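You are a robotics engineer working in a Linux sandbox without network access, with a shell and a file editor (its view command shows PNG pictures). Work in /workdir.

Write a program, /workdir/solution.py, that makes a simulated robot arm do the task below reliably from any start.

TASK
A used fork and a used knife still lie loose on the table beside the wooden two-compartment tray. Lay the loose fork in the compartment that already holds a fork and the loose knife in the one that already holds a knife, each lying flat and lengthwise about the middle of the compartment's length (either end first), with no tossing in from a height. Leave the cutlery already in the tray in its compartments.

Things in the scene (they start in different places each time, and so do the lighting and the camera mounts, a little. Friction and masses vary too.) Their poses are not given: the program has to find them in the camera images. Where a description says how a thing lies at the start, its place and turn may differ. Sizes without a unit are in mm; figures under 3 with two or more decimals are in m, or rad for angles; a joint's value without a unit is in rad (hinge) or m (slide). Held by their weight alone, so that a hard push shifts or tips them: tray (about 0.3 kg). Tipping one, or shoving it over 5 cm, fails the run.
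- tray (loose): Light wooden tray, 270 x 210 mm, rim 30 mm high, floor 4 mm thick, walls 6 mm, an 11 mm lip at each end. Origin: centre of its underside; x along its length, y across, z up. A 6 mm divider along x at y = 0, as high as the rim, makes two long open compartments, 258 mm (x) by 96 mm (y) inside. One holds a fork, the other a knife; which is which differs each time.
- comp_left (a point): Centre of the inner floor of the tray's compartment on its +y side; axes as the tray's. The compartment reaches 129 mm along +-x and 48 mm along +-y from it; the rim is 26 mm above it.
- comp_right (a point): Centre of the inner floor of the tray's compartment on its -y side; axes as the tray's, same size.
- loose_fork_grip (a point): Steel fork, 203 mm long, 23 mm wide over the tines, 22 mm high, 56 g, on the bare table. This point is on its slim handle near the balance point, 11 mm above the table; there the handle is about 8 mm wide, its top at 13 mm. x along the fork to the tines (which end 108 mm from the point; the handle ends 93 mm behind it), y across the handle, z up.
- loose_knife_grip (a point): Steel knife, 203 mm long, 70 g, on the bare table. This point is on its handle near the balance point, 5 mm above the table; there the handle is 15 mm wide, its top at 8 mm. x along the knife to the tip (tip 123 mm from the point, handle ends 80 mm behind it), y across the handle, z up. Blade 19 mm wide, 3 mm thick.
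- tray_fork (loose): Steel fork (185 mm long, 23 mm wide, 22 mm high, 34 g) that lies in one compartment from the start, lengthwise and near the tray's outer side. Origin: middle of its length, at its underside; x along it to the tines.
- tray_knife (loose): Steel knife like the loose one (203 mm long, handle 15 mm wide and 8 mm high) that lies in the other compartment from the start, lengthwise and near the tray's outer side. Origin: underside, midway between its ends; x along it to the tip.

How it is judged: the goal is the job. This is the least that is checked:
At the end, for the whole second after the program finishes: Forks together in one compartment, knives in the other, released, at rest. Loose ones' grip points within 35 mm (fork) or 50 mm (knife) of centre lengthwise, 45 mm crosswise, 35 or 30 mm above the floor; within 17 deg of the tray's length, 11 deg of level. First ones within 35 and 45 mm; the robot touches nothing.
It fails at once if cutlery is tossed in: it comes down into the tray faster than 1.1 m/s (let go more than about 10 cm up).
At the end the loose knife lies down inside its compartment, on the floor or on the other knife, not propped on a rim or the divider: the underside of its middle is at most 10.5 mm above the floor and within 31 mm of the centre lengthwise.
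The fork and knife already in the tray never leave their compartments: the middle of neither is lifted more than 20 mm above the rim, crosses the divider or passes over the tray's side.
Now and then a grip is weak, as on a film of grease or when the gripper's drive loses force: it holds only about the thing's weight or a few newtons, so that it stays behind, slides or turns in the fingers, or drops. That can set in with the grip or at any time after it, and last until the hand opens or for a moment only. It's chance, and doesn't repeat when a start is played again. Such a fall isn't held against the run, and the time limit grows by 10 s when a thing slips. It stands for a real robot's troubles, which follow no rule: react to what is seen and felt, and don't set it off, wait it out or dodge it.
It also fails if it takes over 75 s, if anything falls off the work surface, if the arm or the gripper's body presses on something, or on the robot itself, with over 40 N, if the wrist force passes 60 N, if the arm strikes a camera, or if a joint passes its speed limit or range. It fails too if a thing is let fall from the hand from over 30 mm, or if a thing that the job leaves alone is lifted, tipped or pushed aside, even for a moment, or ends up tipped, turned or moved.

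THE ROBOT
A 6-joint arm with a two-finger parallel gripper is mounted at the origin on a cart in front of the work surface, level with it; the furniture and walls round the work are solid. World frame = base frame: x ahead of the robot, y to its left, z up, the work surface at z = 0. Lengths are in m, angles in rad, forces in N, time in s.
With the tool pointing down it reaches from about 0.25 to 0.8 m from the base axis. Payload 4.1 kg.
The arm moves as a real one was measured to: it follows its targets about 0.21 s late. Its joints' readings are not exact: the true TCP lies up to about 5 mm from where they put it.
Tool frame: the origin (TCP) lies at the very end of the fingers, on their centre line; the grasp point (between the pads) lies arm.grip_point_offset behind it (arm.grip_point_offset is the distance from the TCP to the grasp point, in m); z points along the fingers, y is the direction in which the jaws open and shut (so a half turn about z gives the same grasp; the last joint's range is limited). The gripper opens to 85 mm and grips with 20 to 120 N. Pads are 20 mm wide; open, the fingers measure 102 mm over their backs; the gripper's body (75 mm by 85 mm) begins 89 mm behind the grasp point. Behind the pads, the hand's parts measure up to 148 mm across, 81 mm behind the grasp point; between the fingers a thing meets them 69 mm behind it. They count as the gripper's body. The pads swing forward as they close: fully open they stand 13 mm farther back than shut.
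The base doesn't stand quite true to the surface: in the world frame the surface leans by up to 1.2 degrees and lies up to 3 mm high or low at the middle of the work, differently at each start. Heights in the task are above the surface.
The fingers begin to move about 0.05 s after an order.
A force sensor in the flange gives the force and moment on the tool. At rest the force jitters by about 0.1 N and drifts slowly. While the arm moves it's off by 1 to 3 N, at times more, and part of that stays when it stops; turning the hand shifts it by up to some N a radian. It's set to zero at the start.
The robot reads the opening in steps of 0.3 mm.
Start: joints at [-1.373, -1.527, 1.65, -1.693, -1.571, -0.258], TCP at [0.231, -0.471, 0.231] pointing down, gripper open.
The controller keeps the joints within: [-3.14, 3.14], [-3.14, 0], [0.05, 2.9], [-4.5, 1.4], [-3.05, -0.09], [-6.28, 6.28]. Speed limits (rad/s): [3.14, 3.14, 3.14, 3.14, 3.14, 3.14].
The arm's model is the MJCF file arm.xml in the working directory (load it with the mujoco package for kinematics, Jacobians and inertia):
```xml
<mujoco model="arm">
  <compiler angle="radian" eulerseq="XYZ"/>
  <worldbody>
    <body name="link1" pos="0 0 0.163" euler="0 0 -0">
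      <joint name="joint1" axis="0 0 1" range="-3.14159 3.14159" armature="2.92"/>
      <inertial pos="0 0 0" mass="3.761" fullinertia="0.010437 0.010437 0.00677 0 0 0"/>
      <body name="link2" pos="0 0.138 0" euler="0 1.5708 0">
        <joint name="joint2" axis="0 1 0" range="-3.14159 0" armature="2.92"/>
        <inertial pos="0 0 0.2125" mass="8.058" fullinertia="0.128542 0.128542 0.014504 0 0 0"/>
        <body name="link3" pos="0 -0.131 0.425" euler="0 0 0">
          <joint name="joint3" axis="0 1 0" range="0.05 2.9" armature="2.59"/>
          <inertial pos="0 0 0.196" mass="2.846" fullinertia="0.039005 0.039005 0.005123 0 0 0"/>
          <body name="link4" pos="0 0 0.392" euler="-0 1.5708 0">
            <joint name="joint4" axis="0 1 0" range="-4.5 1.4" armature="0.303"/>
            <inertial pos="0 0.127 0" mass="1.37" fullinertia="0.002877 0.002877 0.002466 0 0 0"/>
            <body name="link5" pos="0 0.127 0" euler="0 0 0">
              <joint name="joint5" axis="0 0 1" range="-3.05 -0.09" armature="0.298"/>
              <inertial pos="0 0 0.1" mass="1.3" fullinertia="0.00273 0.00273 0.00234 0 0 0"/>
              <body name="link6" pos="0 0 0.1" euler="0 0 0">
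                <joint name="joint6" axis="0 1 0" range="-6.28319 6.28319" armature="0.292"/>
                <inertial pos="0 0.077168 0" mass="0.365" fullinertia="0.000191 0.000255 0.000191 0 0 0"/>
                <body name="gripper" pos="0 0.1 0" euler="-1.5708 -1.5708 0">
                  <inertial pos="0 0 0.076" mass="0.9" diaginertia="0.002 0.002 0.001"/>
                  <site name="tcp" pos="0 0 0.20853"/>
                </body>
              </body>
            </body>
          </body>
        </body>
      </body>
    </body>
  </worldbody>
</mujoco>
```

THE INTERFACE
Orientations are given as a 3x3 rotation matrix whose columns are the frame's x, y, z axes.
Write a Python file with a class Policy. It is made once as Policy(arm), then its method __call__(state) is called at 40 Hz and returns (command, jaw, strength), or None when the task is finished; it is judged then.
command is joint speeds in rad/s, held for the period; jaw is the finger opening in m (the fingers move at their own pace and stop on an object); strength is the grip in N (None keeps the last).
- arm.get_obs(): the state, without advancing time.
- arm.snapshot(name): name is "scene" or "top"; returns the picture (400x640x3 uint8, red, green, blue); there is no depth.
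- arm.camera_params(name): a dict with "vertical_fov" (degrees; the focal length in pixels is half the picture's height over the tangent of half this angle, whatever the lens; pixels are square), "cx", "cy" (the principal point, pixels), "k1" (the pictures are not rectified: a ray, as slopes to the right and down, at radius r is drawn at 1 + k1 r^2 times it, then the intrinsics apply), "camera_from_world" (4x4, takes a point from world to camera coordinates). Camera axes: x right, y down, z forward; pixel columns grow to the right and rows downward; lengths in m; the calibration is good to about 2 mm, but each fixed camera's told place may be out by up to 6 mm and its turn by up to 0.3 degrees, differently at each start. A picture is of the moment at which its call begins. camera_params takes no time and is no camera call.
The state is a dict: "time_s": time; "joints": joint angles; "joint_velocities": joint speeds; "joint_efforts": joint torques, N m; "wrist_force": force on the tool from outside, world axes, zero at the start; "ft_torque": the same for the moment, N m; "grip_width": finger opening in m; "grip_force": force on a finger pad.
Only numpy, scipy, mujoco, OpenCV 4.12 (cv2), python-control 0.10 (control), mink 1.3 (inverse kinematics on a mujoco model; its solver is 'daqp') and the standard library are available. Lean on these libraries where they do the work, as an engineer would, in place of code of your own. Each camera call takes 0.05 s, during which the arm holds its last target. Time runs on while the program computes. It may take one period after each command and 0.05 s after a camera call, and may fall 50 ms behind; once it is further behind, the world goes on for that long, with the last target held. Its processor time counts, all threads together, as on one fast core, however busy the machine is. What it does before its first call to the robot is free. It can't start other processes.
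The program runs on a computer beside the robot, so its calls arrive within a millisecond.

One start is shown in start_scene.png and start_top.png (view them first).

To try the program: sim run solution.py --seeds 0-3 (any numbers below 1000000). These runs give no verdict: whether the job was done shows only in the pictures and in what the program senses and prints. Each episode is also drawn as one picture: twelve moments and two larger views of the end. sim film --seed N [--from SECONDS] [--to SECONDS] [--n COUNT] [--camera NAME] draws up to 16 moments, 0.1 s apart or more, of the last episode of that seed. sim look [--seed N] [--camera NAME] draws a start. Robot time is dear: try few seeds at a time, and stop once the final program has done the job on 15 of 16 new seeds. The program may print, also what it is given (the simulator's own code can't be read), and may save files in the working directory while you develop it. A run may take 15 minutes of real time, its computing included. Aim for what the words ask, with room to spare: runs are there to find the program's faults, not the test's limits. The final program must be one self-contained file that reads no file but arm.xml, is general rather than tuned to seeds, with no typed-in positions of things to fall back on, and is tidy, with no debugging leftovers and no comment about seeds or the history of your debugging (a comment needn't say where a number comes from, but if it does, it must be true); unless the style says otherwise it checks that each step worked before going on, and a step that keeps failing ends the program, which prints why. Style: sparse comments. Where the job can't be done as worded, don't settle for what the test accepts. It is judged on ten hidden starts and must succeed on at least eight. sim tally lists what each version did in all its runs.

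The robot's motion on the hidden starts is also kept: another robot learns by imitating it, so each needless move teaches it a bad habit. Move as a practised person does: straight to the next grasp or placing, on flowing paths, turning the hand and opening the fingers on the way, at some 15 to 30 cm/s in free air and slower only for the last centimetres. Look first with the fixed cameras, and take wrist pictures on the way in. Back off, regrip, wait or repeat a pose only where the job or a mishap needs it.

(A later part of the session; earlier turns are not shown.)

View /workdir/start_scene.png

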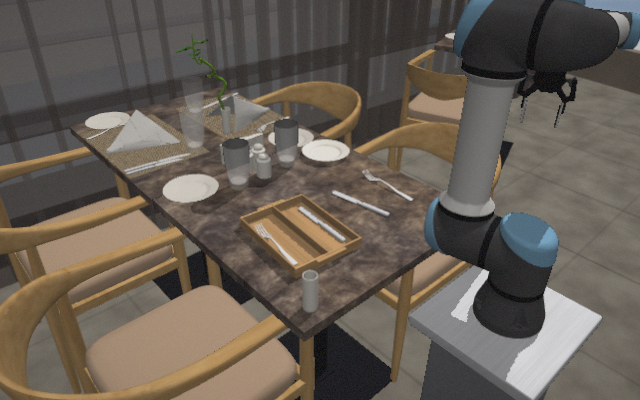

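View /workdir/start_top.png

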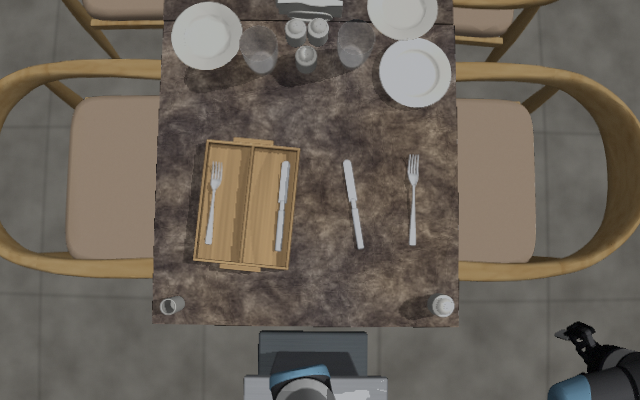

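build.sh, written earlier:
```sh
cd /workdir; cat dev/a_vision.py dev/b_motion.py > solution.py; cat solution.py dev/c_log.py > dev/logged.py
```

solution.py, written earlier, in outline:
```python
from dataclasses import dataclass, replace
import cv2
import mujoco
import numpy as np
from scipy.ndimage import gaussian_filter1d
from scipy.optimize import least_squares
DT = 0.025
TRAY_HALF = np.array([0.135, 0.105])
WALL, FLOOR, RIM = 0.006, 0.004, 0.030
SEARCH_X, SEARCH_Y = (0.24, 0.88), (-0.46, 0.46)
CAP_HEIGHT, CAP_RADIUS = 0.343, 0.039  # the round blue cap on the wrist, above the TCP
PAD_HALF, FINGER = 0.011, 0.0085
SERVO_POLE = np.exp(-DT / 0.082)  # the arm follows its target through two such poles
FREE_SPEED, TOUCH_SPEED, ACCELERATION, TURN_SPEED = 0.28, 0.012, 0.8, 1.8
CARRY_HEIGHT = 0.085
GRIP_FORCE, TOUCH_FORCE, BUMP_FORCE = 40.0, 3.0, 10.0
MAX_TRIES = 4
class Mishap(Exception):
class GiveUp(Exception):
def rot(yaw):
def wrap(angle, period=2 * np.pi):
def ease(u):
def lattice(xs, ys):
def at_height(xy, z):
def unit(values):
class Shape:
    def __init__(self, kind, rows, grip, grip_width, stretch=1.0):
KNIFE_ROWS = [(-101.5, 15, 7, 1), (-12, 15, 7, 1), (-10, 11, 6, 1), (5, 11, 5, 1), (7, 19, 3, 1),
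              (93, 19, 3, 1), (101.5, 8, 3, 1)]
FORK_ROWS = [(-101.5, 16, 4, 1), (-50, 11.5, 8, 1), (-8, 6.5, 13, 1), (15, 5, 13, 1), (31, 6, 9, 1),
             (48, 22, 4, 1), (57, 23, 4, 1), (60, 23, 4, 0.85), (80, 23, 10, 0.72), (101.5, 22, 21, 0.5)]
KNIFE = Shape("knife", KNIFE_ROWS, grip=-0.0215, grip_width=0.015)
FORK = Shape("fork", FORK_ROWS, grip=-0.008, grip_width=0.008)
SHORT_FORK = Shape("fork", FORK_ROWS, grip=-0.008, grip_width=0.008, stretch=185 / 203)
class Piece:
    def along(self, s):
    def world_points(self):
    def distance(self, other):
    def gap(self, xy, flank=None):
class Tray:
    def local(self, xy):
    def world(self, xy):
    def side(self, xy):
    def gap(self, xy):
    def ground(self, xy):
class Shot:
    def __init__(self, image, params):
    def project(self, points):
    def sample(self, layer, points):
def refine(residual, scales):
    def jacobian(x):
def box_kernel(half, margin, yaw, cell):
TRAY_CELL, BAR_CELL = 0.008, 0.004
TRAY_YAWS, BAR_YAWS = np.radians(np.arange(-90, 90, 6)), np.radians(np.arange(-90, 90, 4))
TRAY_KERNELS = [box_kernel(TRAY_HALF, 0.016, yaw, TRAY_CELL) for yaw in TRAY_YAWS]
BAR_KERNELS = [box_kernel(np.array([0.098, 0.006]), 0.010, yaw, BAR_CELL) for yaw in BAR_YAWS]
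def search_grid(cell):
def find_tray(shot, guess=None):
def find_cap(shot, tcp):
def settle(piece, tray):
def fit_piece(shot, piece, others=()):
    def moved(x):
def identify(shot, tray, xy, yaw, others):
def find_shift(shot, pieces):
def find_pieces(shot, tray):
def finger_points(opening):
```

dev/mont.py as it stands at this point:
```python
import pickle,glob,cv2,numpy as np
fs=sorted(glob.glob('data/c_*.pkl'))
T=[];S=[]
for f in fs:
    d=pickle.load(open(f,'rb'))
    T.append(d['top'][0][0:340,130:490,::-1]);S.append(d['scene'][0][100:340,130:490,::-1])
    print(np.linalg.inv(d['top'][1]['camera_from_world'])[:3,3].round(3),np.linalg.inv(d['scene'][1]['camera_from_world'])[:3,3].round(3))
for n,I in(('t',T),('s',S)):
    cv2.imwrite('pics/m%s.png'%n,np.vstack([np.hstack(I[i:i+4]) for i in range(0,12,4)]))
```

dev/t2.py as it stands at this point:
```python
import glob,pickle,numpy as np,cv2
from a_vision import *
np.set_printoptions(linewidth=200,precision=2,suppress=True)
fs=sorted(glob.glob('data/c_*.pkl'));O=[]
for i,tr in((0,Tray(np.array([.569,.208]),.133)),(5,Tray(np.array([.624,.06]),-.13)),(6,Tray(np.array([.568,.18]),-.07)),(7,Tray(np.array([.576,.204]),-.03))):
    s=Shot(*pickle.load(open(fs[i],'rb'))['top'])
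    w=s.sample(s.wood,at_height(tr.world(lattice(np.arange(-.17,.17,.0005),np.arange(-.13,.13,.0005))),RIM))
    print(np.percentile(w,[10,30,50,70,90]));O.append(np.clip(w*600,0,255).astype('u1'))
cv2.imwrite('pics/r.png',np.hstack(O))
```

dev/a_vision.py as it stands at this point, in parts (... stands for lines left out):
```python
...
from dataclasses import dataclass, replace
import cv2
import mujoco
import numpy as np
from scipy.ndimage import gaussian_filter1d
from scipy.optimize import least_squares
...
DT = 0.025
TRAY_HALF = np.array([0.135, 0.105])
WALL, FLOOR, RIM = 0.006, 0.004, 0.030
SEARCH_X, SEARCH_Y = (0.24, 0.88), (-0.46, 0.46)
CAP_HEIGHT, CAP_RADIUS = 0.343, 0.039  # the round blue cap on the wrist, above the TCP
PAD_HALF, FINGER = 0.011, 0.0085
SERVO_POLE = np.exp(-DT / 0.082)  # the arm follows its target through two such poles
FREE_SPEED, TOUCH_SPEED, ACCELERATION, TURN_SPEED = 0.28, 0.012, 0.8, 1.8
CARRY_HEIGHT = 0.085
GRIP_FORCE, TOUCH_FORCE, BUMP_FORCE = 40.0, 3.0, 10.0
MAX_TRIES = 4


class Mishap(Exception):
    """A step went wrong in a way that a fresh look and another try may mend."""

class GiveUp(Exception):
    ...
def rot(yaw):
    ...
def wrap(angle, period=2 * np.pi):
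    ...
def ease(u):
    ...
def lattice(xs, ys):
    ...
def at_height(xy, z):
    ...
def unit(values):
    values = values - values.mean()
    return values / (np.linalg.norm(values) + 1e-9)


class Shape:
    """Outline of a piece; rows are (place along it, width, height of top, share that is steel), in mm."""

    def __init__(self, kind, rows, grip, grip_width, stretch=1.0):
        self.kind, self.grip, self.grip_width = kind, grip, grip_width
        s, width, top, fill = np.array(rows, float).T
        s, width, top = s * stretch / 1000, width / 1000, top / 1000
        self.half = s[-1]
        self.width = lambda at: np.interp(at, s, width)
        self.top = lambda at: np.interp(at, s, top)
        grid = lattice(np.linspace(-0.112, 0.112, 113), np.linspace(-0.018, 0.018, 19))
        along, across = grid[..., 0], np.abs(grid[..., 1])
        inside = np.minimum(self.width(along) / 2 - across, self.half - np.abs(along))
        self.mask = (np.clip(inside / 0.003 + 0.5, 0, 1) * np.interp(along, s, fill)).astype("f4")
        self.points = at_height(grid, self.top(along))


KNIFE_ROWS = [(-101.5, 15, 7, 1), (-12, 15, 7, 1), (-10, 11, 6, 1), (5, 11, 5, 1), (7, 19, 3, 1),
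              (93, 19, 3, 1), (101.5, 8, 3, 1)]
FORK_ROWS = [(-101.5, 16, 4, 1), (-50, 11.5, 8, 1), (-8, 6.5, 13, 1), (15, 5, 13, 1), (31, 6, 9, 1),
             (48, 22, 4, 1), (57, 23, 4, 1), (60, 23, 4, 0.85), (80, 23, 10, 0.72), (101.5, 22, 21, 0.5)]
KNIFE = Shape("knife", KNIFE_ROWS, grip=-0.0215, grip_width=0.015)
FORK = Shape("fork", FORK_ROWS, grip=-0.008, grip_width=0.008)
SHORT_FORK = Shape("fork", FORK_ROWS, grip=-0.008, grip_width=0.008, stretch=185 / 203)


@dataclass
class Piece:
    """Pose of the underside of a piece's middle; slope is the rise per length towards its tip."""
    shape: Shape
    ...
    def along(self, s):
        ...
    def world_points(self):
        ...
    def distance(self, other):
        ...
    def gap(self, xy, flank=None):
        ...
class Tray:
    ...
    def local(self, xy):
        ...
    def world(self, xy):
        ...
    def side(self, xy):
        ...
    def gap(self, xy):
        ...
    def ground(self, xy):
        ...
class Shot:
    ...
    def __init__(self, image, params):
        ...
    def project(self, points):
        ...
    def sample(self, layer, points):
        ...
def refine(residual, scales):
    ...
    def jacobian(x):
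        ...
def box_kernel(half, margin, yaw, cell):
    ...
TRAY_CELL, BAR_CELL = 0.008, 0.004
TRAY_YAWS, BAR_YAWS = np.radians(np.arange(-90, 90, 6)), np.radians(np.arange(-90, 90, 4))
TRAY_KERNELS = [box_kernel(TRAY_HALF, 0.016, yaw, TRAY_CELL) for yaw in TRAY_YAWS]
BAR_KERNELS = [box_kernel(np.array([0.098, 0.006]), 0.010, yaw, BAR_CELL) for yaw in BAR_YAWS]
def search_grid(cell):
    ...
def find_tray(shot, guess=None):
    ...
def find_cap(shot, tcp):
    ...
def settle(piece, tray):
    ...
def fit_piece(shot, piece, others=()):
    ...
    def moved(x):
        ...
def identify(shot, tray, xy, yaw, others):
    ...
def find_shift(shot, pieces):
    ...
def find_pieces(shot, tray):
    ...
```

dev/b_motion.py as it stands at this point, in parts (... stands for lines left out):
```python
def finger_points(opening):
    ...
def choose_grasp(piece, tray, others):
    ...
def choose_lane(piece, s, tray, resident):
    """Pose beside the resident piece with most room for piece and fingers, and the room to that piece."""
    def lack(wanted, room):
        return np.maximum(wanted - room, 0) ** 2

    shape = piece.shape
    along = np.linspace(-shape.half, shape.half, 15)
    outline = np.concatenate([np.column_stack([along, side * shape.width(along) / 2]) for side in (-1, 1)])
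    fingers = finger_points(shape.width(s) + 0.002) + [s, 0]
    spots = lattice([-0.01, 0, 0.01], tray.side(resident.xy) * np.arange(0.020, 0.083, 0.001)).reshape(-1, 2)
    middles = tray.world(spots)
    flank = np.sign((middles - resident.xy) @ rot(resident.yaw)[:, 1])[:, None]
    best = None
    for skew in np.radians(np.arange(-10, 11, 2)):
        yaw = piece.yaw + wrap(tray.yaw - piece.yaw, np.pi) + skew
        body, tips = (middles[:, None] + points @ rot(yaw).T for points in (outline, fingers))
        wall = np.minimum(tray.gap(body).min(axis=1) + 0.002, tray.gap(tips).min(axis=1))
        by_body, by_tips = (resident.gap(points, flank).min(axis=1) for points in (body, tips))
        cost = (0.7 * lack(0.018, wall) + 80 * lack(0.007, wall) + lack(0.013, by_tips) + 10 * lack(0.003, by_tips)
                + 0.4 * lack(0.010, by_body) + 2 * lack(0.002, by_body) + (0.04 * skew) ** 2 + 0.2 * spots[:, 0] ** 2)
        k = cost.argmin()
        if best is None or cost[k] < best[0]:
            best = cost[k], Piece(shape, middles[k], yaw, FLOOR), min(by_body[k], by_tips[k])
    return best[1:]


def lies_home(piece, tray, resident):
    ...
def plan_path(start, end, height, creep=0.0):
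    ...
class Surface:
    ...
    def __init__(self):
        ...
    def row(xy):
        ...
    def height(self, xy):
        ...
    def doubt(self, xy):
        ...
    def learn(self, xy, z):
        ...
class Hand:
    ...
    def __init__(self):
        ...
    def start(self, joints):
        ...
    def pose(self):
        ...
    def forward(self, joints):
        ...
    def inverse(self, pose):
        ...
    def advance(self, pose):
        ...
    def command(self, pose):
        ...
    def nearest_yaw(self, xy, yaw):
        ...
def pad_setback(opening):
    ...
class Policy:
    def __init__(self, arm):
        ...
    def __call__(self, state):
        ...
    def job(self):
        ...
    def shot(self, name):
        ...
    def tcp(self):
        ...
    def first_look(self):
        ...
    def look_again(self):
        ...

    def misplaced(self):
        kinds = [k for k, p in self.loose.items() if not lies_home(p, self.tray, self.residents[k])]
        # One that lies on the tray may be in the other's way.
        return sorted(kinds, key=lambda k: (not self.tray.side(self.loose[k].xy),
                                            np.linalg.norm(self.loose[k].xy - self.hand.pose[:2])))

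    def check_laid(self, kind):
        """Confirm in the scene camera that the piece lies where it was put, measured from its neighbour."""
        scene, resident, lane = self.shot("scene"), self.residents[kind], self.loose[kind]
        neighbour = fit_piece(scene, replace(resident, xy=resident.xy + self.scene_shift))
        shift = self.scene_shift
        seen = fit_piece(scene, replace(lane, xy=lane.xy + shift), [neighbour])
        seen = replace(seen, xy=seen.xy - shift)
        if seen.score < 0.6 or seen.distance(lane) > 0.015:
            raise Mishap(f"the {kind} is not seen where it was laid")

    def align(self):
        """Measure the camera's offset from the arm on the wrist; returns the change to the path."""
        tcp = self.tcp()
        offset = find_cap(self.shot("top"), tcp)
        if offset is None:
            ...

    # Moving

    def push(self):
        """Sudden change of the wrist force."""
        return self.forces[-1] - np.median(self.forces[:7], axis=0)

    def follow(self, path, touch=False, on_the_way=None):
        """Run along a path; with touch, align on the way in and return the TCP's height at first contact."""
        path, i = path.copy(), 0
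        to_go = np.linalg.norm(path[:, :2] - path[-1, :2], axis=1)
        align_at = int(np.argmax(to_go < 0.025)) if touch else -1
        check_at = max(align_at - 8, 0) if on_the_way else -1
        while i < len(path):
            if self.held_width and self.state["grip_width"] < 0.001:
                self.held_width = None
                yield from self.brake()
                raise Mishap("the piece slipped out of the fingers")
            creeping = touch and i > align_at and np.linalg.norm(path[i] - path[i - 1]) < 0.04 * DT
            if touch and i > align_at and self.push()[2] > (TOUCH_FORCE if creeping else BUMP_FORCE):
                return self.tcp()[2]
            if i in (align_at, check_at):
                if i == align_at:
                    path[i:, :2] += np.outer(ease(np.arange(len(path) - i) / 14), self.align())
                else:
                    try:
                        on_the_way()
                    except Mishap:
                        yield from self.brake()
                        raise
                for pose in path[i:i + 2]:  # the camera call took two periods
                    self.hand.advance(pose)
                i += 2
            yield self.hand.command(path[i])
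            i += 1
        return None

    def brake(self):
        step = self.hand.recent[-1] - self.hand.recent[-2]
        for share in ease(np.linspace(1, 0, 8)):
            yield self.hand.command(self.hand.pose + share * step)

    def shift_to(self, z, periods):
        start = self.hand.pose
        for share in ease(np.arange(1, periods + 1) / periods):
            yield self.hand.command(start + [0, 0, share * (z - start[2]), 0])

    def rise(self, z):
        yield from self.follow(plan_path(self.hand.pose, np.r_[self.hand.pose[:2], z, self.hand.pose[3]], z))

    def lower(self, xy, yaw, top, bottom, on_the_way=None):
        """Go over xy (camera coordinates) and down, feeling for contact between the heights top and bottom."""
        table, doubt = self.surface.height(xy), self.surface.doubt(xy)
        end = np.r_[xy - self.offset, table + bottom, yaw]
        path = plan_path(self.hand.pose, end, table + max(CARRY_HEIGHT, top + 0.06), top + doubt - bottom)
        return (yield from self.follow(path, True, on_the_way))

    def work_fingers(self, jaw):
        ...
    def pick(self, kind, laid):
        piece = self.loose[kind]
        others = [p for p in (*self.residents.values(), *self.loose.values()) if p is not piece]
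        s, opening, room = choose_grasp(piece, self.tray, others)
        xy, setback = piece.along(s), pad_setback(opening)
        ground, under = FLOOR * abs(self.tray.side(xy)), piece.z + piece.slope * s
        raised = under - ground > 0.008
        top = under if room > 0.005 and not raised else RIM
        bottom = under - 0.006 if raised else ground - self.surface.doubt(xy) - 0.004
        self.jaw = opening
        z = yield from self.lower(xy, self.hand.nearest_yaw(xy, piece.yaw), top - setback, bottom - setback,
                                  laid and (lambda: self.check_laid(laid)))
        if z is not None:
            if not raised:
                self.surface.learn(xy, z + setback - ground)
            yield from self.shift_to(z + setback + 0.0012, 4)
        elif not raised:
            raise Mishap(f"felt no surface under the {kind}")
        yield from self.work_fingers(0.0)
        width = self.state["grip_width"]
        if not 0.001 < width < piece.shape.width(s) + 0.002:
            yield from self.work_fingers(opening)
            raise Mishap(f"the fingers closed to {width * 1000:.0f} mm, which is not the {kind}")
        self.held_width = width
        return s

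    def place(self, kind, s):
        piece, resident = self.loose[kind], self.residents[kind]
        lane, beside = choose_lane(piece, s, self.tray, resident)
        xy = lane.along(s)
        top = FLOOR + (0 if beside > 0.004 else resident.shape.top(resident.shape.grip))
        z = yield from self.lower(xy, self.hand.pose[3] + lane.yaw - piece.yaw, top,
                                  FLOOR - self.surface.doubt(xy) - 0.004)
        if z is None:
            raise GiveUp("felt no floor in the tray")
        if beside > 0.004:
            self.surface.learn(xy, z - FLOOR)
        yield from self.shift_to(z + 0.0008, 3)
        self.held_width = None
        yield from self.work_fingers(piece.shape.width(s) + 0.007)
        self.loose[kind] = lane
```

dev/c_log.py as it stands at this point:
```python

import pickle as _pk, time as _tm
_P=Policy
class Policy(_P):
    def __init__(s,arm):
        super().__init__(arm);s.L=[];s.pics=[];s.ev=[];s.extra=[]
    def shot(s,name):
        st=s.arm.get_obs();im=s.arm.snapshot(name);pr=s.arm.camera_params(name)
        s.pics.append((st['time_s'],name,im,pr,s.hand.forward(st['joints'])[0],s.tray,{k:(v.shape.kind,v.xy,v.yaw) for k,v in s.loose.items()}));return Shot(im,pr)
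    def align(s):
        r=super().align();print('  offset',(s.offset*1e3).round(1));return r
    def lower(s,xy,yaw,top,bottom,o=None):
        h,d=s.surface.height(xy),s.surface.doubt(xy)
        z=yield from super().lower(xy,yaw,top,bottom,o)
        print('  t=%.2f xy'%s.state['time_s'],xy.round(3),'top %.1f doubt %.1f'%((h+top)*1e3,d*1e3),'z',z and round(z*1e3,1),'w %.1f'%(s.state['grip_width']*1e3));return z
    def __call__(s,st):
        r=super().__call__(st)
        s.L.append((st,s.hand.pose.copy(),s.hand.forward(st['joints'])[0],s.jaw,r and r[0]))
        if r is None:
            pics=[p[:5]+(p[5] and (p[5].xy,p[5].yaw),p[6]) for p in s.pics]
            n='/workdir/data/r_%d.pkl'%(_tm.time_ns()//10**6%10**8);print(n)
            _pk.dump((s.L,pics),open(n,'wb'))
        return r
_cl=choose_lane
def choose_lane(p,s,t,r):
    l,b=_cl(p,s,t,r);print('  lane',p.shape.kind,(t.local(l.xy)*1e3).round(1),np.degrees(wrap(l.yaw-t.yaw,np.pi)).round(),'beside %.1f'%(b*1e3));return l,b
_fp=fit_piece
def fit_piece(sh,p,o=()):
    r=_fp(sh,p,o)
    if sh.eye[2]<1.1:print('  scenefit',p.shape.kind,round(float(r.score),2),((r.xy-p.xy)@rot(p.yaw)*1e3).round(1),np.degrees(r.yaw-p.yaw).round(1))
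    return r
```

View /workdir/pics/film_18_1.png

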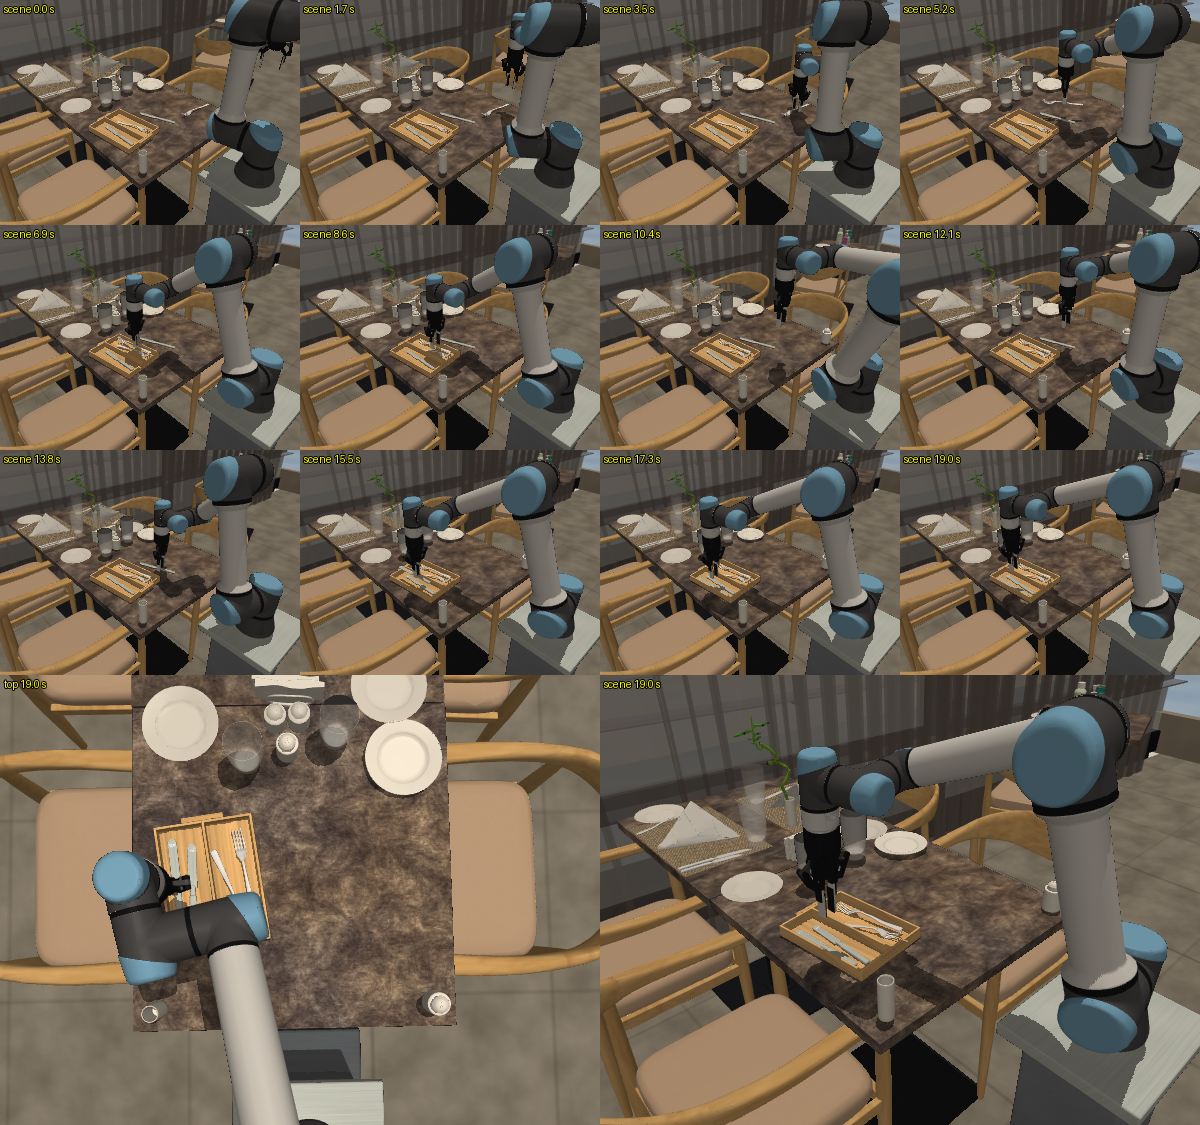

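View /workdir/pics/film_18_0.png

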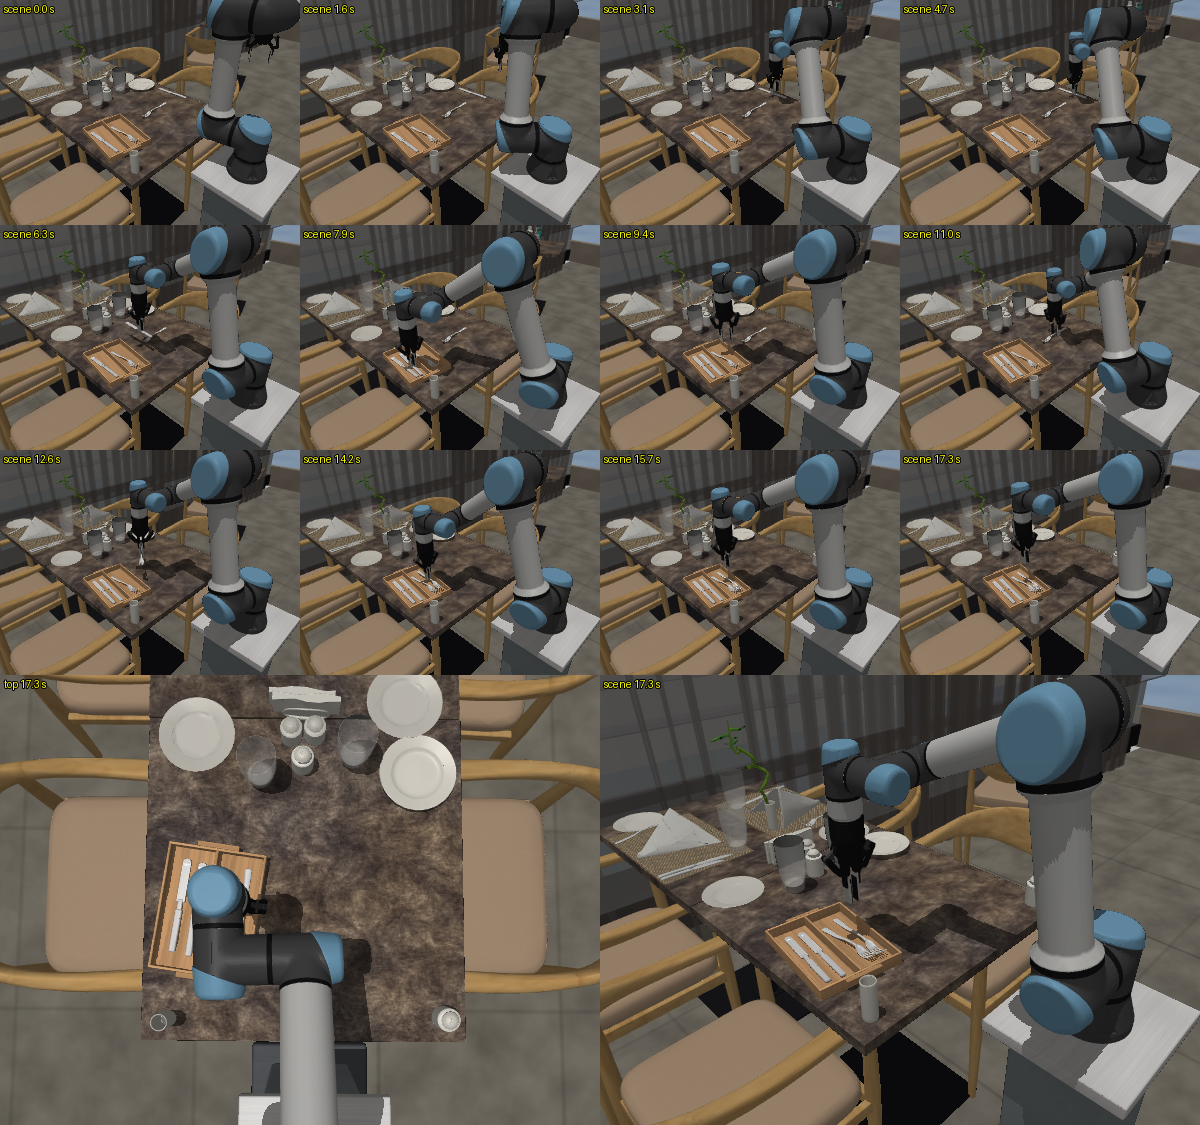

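```bash
cd /workdir; cat > dev/forkfit.py <<'E'
import sys,glob,pickle,numpy as np
sys.path.insert(0,'.')
import solution as S
from dataclasses import replace
from scipy.optimize import minimize
D=[]
for f in sorted(glob.glob('data/c_*.pkl')):
    d=pickle.load(open(f,'rb'));s=S.Shot(*d['top']);tr=S.find_tray(s);ps=S.find_pieces(s,tr);sc=S.Shot(*d['scene'])
    res=[p for p in ps if tr.side(p.xy)];sh=S.find_shift(sc,res)
    k=[p for p in res if p.shape.kind=='knife'][0];fk=[p for p in res if p.shape.kind=='fork'][0]
    sh=S.fit_piece(sc,replace(k,xy=k.xy+sh)).xy-k.xy
    D.append((sc,replace(fk,xy=fk.xy+sh)))
ss=[-101.5,-75,-50,-25,-8,15,31,40,48,57,60,80,101.5]
R=np.array(S.FORK_ROWS,float);w,h0,fl=[np.interp(ss,R[:,0],R[:,i]) for i in(1,2,3)]
def sh(h):return S.Shape('fork',list(zip(ss,w,h,fl)),0,0,185/203)
def cost(h):
    m=sh(h);return -np.mean([np.vdot(S.unit(sc.sample(sc.steel,replace(p,shape=m).world_points())),S.unit(m.mask)) for sc,p in D])
r=minimize(cost,h0,method='BFGS',options=dict(eps=.3,maxiter=60));print(cost(h0),r.fun,list(zip(ss,r.x.round(1).tolist())))
for sc,p in D:
    q=S.fit_piece(sc,replace(p,shape=sh(r.x)));print(round(q.score,2),((q.xy-p.xy)*1e3).round(1),np.degrees(q.yaw-p.yaw).round(1))
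E
python dev/forkfit.py
cat > dev/plot.py <<'E'
import sys,pickle,numpy as np,cv2
O=[]
for f in sys.argv[1:]:
    L,P=pickle.load(open(f,'rb'));t=np.array([l[0]['time_s'] for l in L]);a=np.array([l[2] for l in L])
    v=np.r_[0,np.linalg.norm(np.diff(a,axis=0),axis=1)/np.diff(t)]
    im=np.full((330,1700,3),255,'u1');k=1690/t[-1]
    for y,c in((v*1000,(0,0,0)),(a[:,2]*1000,(255,0,0)),([l[0]['wrist_force'][2]*5 for l in L],(0,0,255)),([l[0]['grip_width']*3000 for l in L],(0,160,0)),([l[0]['grip_force']*2 for l in L],(200,0,200))):
        cv2.polylines(im,[np.c_[t*k,305-np.array(y)].astype('i4')],False,c,1,16)
    for s in range(int(t[-1])+1):cv2.putText(im,str(s),(int(s*k),328),0,.4,(0,0,0))
    O.append(im)
cv2.imwrite('pics/r.png',np.vstack(O))
E
python dev/plot.py data/r_24822523.pkl data/r_24824998.pkl data/r_24822063.pkl
```

View /workdir/pics/r.png

```text
-0.7421022 -0.8607332 [(-101.5, 1.3), (-75, 1.9), (-50, 2.5), (-25, 5.8), (-8, 9.6), (15, 12.3), (31, 12.0), (40, 10.1), (48, 7.1), (57, 4.4), (60, 2.0), (80, 5.1), (101.5, 18.0)]
0.89 [ 0.7 -0. ] 0.6
0.93 [-0.8  3.1] -0.1
0.89 [0.3 0.3] -0.7
0.92 [-1.1  0.8] 0.0
0.87 [ 5.7 -2.6] 0.7
0.9 [ 2.4 -2.4] 1.2
0.91 [-4.1  2.9] -0.5
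0.94 [ 2.  -0.8] 0.4
0.92 [-0.2 -0.1] 0.4
0.88 [-0.8 -0.5] 1.0
0.94 [-0.6 -0.3] -0.3
0.87 [ 3.6 -0.5] 0.7
```

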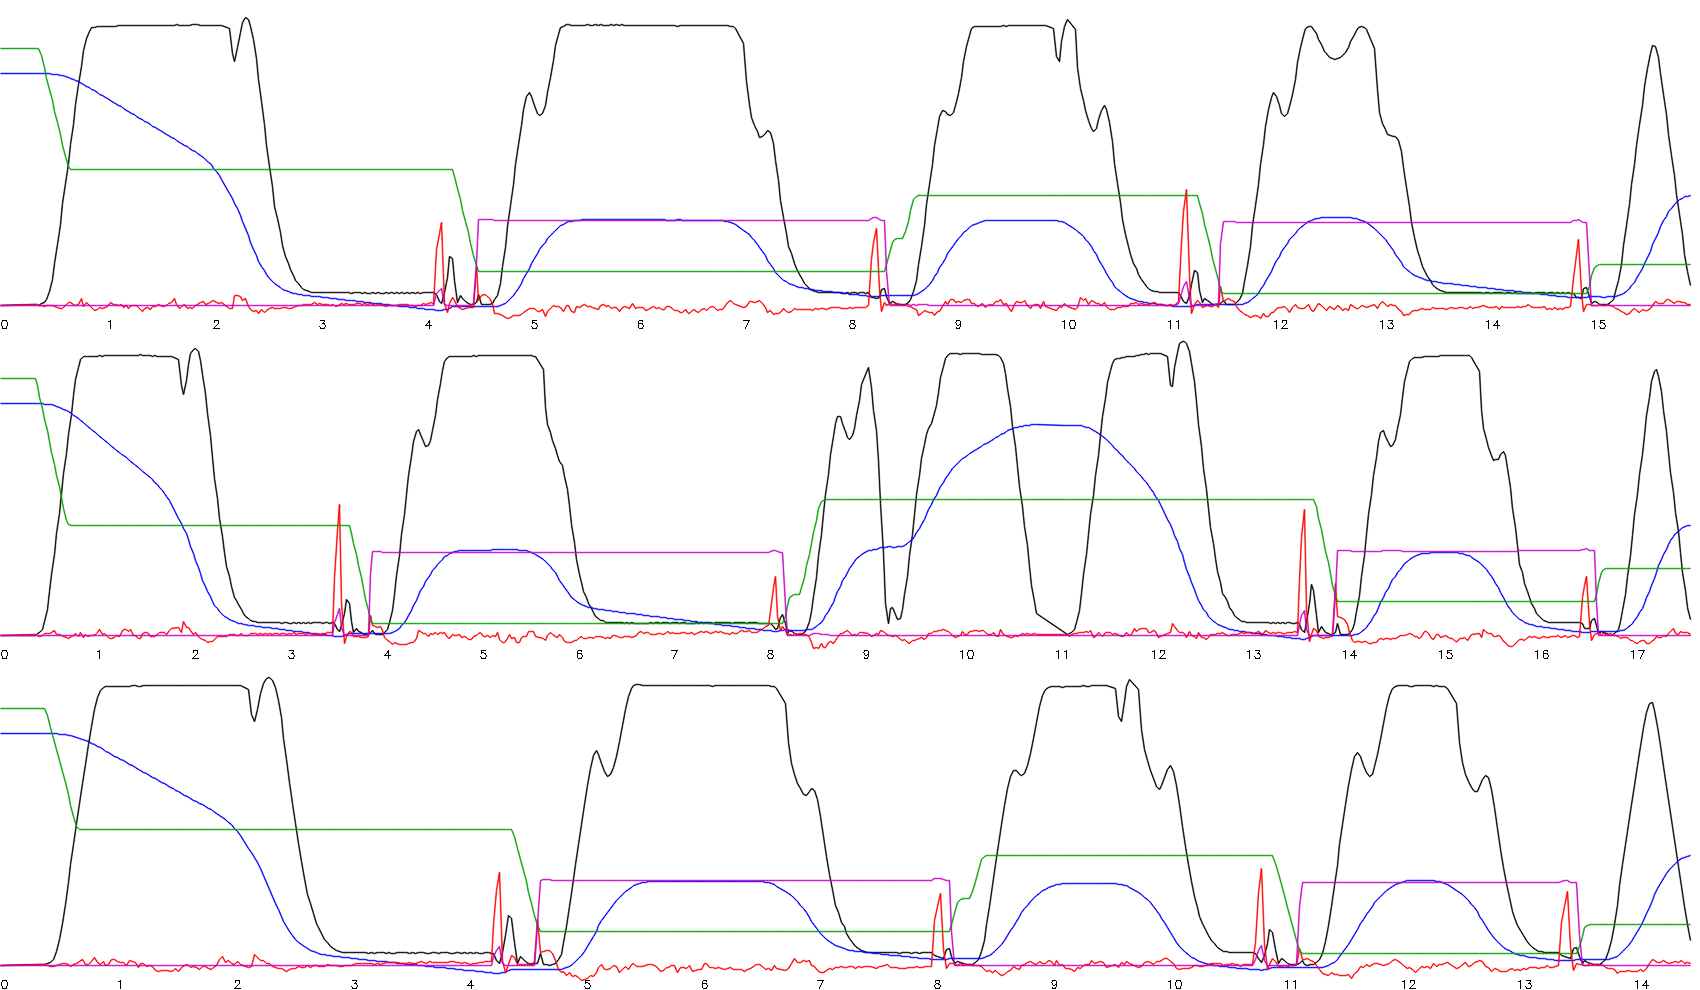

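```bash
cd /workdir; python - <<'E'
p='/workdir/dev/a_vision.py';s=open(p).read()
a=s.index("FORK_ROWS =");b=s.index("KNIFE = Shape")
s=s[:a]+'''FORK_ROWS = [(-101.5, 16, 2, 1), (-50, 11.5, 4, 1), (-8, 6.5, 11, 1), (15, 5, 13, 1), (31, 6, 12, 1),
             (48, 22, 7, 1), (57, 23, 4, 1), (60, 23, 3, 0.85), (80, 23, 6, 0.72), (101.5, 22, 19, 0.5)]
'''+s[b:]
s=s.replace("0.28, 0.012, 0.8, 1.8","0.28, 0.015, 0.8, 1.8").replace("40.0, 3.0, 10.0","20.0, 3.0, 10.0")
open(p,'w').write(s)
p='/workdir/dev/b_motion.py';s=open(p).read()
s=s.replace("min(by_body[k], by_tips[k])","by_tips[k]").replace("and the room to that piece","and the fingers' room to it")
s=s.replace("resident.shape.top(resident.shape.grip))","resident.shape.height)")
a=s.index("    def follow(");b=s.index("    def brake(")
s=s[:a]+'''    def follow(self, path, touch=False, jaw=None):
        """Run along a path; with touch, align on the way in and return the TCP's height at first contact."""
        path, i = path.copy(), 0
        to_go = np.linalg.norm(path[:, :2] - path[-1, :2], axis=1)
        align_at = int(np.argmax(to_go < 0.025)) if touch else len(path)
        while i < len(path):
            if self.held_width and self.state["grip_width"] < 0.001:
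                self.held_width = None
                yield from self.brake()
                raise Mishap("the piece slipped out of the fingers")
            if jaw and path[i, 2] > self.surface.height(path[i, :2]) + RIM + 0.015:
                self.jaw = jaw
            if i > align_at:
                creeping = np.linalg.norm(path[i] - path[i - 1]) < 0.04 * DT
                if self.push()[2] > (TOUCH_FORCE if creeping else BUMP_FORCE):
                    return self.tcp()[2]
            if i == align_at:
                path[i:, :2] += np.outer(ease(np.arange(len(path) - i) / 14), self.align())
                for pose in path[i:i + 2]:  # the camera call took two periods
                    self.hand.advance(pose)
                i += 2
            yield self.hand.command(path[i])
            i += 1
        return None

'''+s[b:]
s=s.replace("bottom, on_the_way=None)","bottom, jaw=None)").replace("self.follow(path, True, on_the_way)","self.follow(path, True, jaw)")
s=s.replace('''        self.jaw = opening
        z = yield from self.lower(xy, self.hand.nearest_yaw(xy, piece.yaw), top - setback, bottom - setback,
                                  laid and (lambda: self.check_laid(laid)))
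''','''        z = yield from self.lower(xy, self.hand.nearest_yaw(xy, piece.yaw), top - setback, bottom - setback, opening)
''')
s=s.replace('''        yield from self.work_fingers(0.0)
''','''        if laid:
            self.check_laid(laid)
        yield from self.work_fingers(0.0)
''')
a=s.index("    def check_laid(");b=s.index("    def align(")
s=s[:a]+'''    def check_laid(self, kind):
        """Confirm in the scene camera that the piece lies where it was put."""
        scene, lane = self.shot("scene"), self.loose[kind]
        neighbour, expected = (replace(p, xy=p.xy + self.scene_shift) for p in (self.residents[kind], lane))
        seen = fit_piece(scene, expected, [fit_piece(scene, neighbour)])
        off = np.abs((seen.along(np.array([-0.1, 0.1])) - expected.along(np.array([-0.1, 0.1]))) @ rot(lane.yaw))
        if seen.score < 0.62 or np.any(off > [0.02, 0.012]):
            raise Mishap(f"the {kind} is not seen where it was laid")

'''+s[b:]
open(p,'w').write(s)
p='/workdir/dev/a_vision.py';s=open(p).read()
s=s.replace("def __init__(self, kind, rows, grip, grip_width, stretch=1.0):","def __init__(self, kind, rows, grip, height, stretch=1.0):")
s=s.replace("self.kind, self.grip, self.grip_width = kind, grip, grip_width","self.kind, self.grip, self.height = kind, grip, height")
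s=s.replace("grip_width=0.015","height=0.008").replace("grip_width=0.008","height=0.013")
s=s.replace("        self.top = lambda at: np.interp(at, s, top)\n","").replace("self.top(along)","np.interp(along, s, top)")
open(p,'w').write(s)
p='/workdir/dev/c_log.py';s=open(p).read()
s=s.replace("        if r is None:\n","""        if s.held_width and (abs(st['grip_width']-s.held_width)>.0007 or st['grip_force']<15) and not s.extra.count(int(st['time_s']*4)):
            s.extra.append(int(st['time_s']*4));print('  !! t=%.2f w=%.1f f=%.1f z=%.0f'%(st['time_s'],st['grip_width']*1e3,st['grip_force'],s.hand.pose[2]*1e3))
        if r is None:
""")
s=s.replace("if sh.eye[2]<1.1:","if sh.eye[2]<1.1 and len(o):").replace("r=super().align();print('  offset',(s.offset*1e3).round(1));return r","return super().align()").replace("'w %.1f'%(s.state['grip_width']*1e3))","'w %.1f'%(s.state['grip_width']*1e3),'off',(s.offset*1e3).round(1))")
open(p,'w').write(s)
E
sh dev/build.sh; sim run dev/logged.py --seeds 4-11
```

```text
seed 4: ran (14.57 s, 0.2 s of it while the program computed)
  peaks (forces smoothed over 0.04 s; joint_speed as a share of its limit): {'wrist_N': 26.77, 'joint_speed': 0.33}
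  printed:
      t=3.40 xy [ 0.578 -0.268] top -1.4 doubt 11.5 z -0.0 w 39.0 off [-5.8  6.7]
      lane knife [ 0. 38.] 0.0 beside 13.8
      t=6.92 xy [0.612 0.141] top 4.3 doubt 9.2 z 4.8 w 13.2 off [-7.7  4.2]
      t=9.55 xy [ 0.515 -0.129] top -0.0 doubt 3.7 z 0.8 w 36.6 off [-6.8  6.4]
      scenefit knife 0.95 [0.5 1.1] 0.5
      lane fork [ -0. -34.] 0.0 beside 24.8
      t=12.15 xy [0.616 0.068] top 4.9 doubt 3.0 z 4.6 w 5.4 off [-7.7  4.5]
      scenefit fork 0.89 [ 0.  -0.2] 1.1
    Done: both pieces lie in their compartments.
    /workdir/data/r_24922965.pkl
seed 5: ran (20.79 s, 0.47 s of it while the program computed)
  peaks (forces smoothed over 0.04 s; joint_speed as a share of its limit): {'wrist_N': 30.65, 'joint_speed': 0.26}
  printed:
      t=4.02 xy [ 0.562 -0.235] top -1.1 doubt 10.9 z -8.3 w 36.6 off [-1.4  4.8]
      lane fork [-10.  75.] -2.0 beside 9.6
      !! t=4.64 w=7.1 f=6.8 z=7
    5.0 s: the piece slipped out of the fingers
      t=9.32 xy [ 0.487 -0.054] top -6.8 doubt 5.6 z -6.1 w 45.1 off [-3.   4.5]
      lane knife [ 10. -30.] -6.0 beside -0.4
      t=12.12 xy [0.539 0.084] top 9.9 doubt 5.1 z 3.6 w 12.9 off [-3.6  2.8]
      t=14.89 xy [ 0.562 -0.235] top -7.8 doubt 3.3 z -8.4 w 36.6 off [-1.9  4.5]
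      scenefit knife 0.88 [0.3 0.1] 1.2
      lane fork [-10.  75.] -2.0 beside 9.6
      t=18.37 xy [0.555 0.186] top 3.5 doubt 6.7 z 4.7 w 5.8 off [-3.2  1.9]
      scenefit fork 0.74 [ 0.5 -0.5] 1.2
    Done: both pieces lie in their compartments.
    /workdir/data/r_24928844.pkl
seed 6: ran (20.48 s, 0.43 s of it while the program computed)
  peaks (forces smoothed over 0.04 s; joint_speed as a share of its limit): {'wrist_N': 17.64, 'joint_speed': 0.25}
  printed:
      t=3.77 xy [ 0.612 -0.248] top -2.2 doubt 11.2 z -3.9 w 45.1 off [1.  1.3]
      lane knife [ -0. -38.] 0.0 beside 13.7
      t=7.12 xy [0.589 0.131] top 3.5 doubt 8.7 z 5.2 w 12.9 off [-2.5  1.8]
      t=9.64 xy [ 0.607 -0.124] top -1.8 doubt 2.8 z -2.3 w 36.6 off [-1.   2.3]
      scenefit knife 0.94 [-0.9  0.5] 1.7
      lane fork [-10.  24.] -4.0 beside 7.4
      !! t=10.32 w=7.1 f=6.7 z=13
    10.6 s: the piece slipped out of the fingers
      t=15.16 xy [ 0.607 -0.126] top -2.0 doubt 2.5 z -2.2 w 36.6 off [-0.9  2.3]
      lane fork [-10.  24.] -4.0 beside 7.3
      t=18.06 xy [0.568 0.193] top 5.3 doubt 3.8 z 6.3 w 5.8 off [-3.2  1.7]
      scenefit fork 0.88 [0.  0.1] 1.1
    Done: both pieces lie in their compartments.
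    /workdir/data/r_24934461.pkl
seed 7: ran (15.41 s, 0.23 s of it while the program computed)
  peaks (forces smoothed over 0.04 s; joint_speed as a share of its limit): {'wrist_N': 21.65, 'joint_speed': 0.39}
  printed:
      t=3.88 xy [ 0.581 -0.273] top -2.2 doubt 11.6 z -7.4 w 45.1 off [0.8 2.6]
      lane knife [-0. 38.] 0.0 beside 14.2
      t=7.71 xy [0.597 0.252] top 3.8 doubt 11.3 z 8.6 w 12.9 off [-3.   3.1]
      t=10.41 xy [ 0.526 -0.026] top -1.7 doubt 3.4 z -2.6 w 36.6 off [-2.7  3.1]
      scenefit knife 0.97 [-1.1 -0.9] 0.6
      lane fork [ -0. -34.] 0.0 beside 27.2
      t=12.98 xy [0.562 0.183] top 6.8 doubt 2.9 z 6.7 w 5.8 off [-3.7  2.1]
      scenefit fork 0.88 [3.  2.9] -0.7
    Done: both pieces lie in their compartments.
    /workdir/data/r_24921829.pkl
seed 8: ran (14.5 s, 0.28 s of it while the program computed)
  peaks (forces smoothed over 0.04 s; joint_speed as a share of its limit): {'wrist_N': 28.16, 'joint_speed': 0.21}
  printed:
      t=3.70 xy [ 0.551 -0.209] top -2.2 doubt 10.5 z -4.5 w 45.1 off [-0.8  0.3]
      lane knife [ -0. -38.] 0.0 beside 13.8
      t=7.05 xy [0.541 0.13 ] top 3.2 doubt 8.5 z 2.5 w 13.2 off [-3.1 -0.8]
      t=9.30 xy [ 0.468 -0.026] top -2.9 doubt 3.8 z -2.6 w 36.6 off [-2.6  1.6]
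      scenefit knife 0.93 [1.5 1.5] -0.5
      lane fork [ 0. 29.] 2.0 beside 10.8
      t=12.05 xy [0.549 0.197] top 2.7 doubt 3.8 z 1.9 w 5.4 off [-3.4 -1.1]
      scenefit fork 0.83 [2.2 1.9] 1.0
    Done: both pieces lie in their compartments.
    /workdir/data/r_24940906.pkl
seed 9: ran (14.9 s, 0.23 s of it while the program computed)
  peaks (forces smoothed over 0.04 s; joint_speed as a share of its limit): {'wrist_N': 19.44, 'joint_speed': 0.23}
  printed:
      t=3.67 xy [ 0.531 -0.12 ] top -2.2 doubt 9.2 z -3.7 w 45.1 off [4.7 5.5]
      lane knife [ 10. -29.] -4.0 beside 9.2
      t=7.25 xy [0.593 0.214] top 3.3 doubt 9.6 z 0.2 w 12.9 off [3.9 3.6]
      t=9.75 xy [0.648 0.027] top -3.5 doubt 4.0 z -5.5 w 36.6 off [4.7 6.7]
      scenefit knife 0.83 [-1.  0.] 3.3
      lane fork [-0. 23.] -2.0 beside 20.8
      t=12.45 xy [0.55  0.265] top 0.3 doubt 4.1 z 1.6 w 5.4 off [4.7 3.9]
      scenefit fork 0.91 [ 1.2 -2.8] -0.1
    Done: both pieces lie in their compartments.
    /workdir/data/r_24943169.pkl
seed 10: ran (14.69 s, 0.24 s of it while the program computed)
  peaks (forces smoothed over 0.04 s; joint_speed as a share of its limit): {'wrist_N': 17.48, 'joint_speed': 0.19}
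  printed:
      t=3.92 xy [ 0.607 -0.16 ] top -2.2 doubt 9.8 z -5.1 w 45.1 off [-1.   4.8]
      lane knife [-0. 37.] 0.0 beside 11.6
      t=7.57 xy [0.644 0.262] top 3.0 doubt 11.2 z 4.8 w 12.9 off [-1.7  3.8]
      t=10.02 xy [0.646 0.035] top -2.2 doubt 2.8 z -3.0 w 36.6 off [-1.6  3.4]
      scenefit knife 0.95 [ 2. -2.] 1.4
      lane fork [ -0. -72.] 2.0 beside 13.8
      t=12.24 xy [0.619 0.155] top 3.6 doubt 2.8 z 4.2 w 5.8 off [-2.1  3. ]
      scenefit fork 0.86 [ 3.6 -3.1] 1.3
    Done: both pieces lie in their compartments.
    /workdir/data/r_24943971.pkl
seed 11: ran (15.26 s, 0.21 s of it while the program computed)
  peaks (forces smoothed over 0.04 s; joint_speed as a share of its limit): {'wrist_N': 24.98, 'joint_speed': 0.3}
  printed:
      t=3.66 xy [ 0.539 -0.217] top -2.2 doubt 10.6 z -5.6 w 45.1 off [-6.5  2.4]
      lane knife [ -0. -38.] 0.0 beside 13.3
      t=7.33 xy [0.497 0.149] top 2.9 doubt 9.1 z -0.7 w 12.9 off [-10.   -1.2]
      t=9.81 xy [ 0.52  -0.082] top -4.8 doubt 2.8 z -5.4 w 36.6 off [-8.8  5.3]
      scenefit knife 0.95 [0.2 3.3] -0.8
      lane fork [ 0. 34.] 0.0 beside 27.9
      t=12.81 xy [0.52  0.218] top -0.7 doubt 3.9 z -1.8 w 5.8 off [-10.1  -1.7]
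      scenefit fork 0.94 [-0.1  3. ] 0.8
    Done: both pieces lie in their compartments.
    /workdir/data/r_24950601.pkl
seed 4 drawn, picture: /workdir/pics/film_26_4.png
seed 5 drawn, picture: /workdir/pics/film_26_5.png
seed 6 drawn, picture: /workdir/pics/film_26_6.png
seed 7 drawn, picture: /workdir/pics/film_26_7.png
seed 8 drawn, picture: /workdir/pics/film_26_8.png
seed 9 drawn, picture: /workdir/pics/film_26_9.png
seed 10 drawn, picture: /workdir/pics/film_26_10.png
seed 11 drawn, picture: /workdir/pics/film_26_11.png
8 run
```

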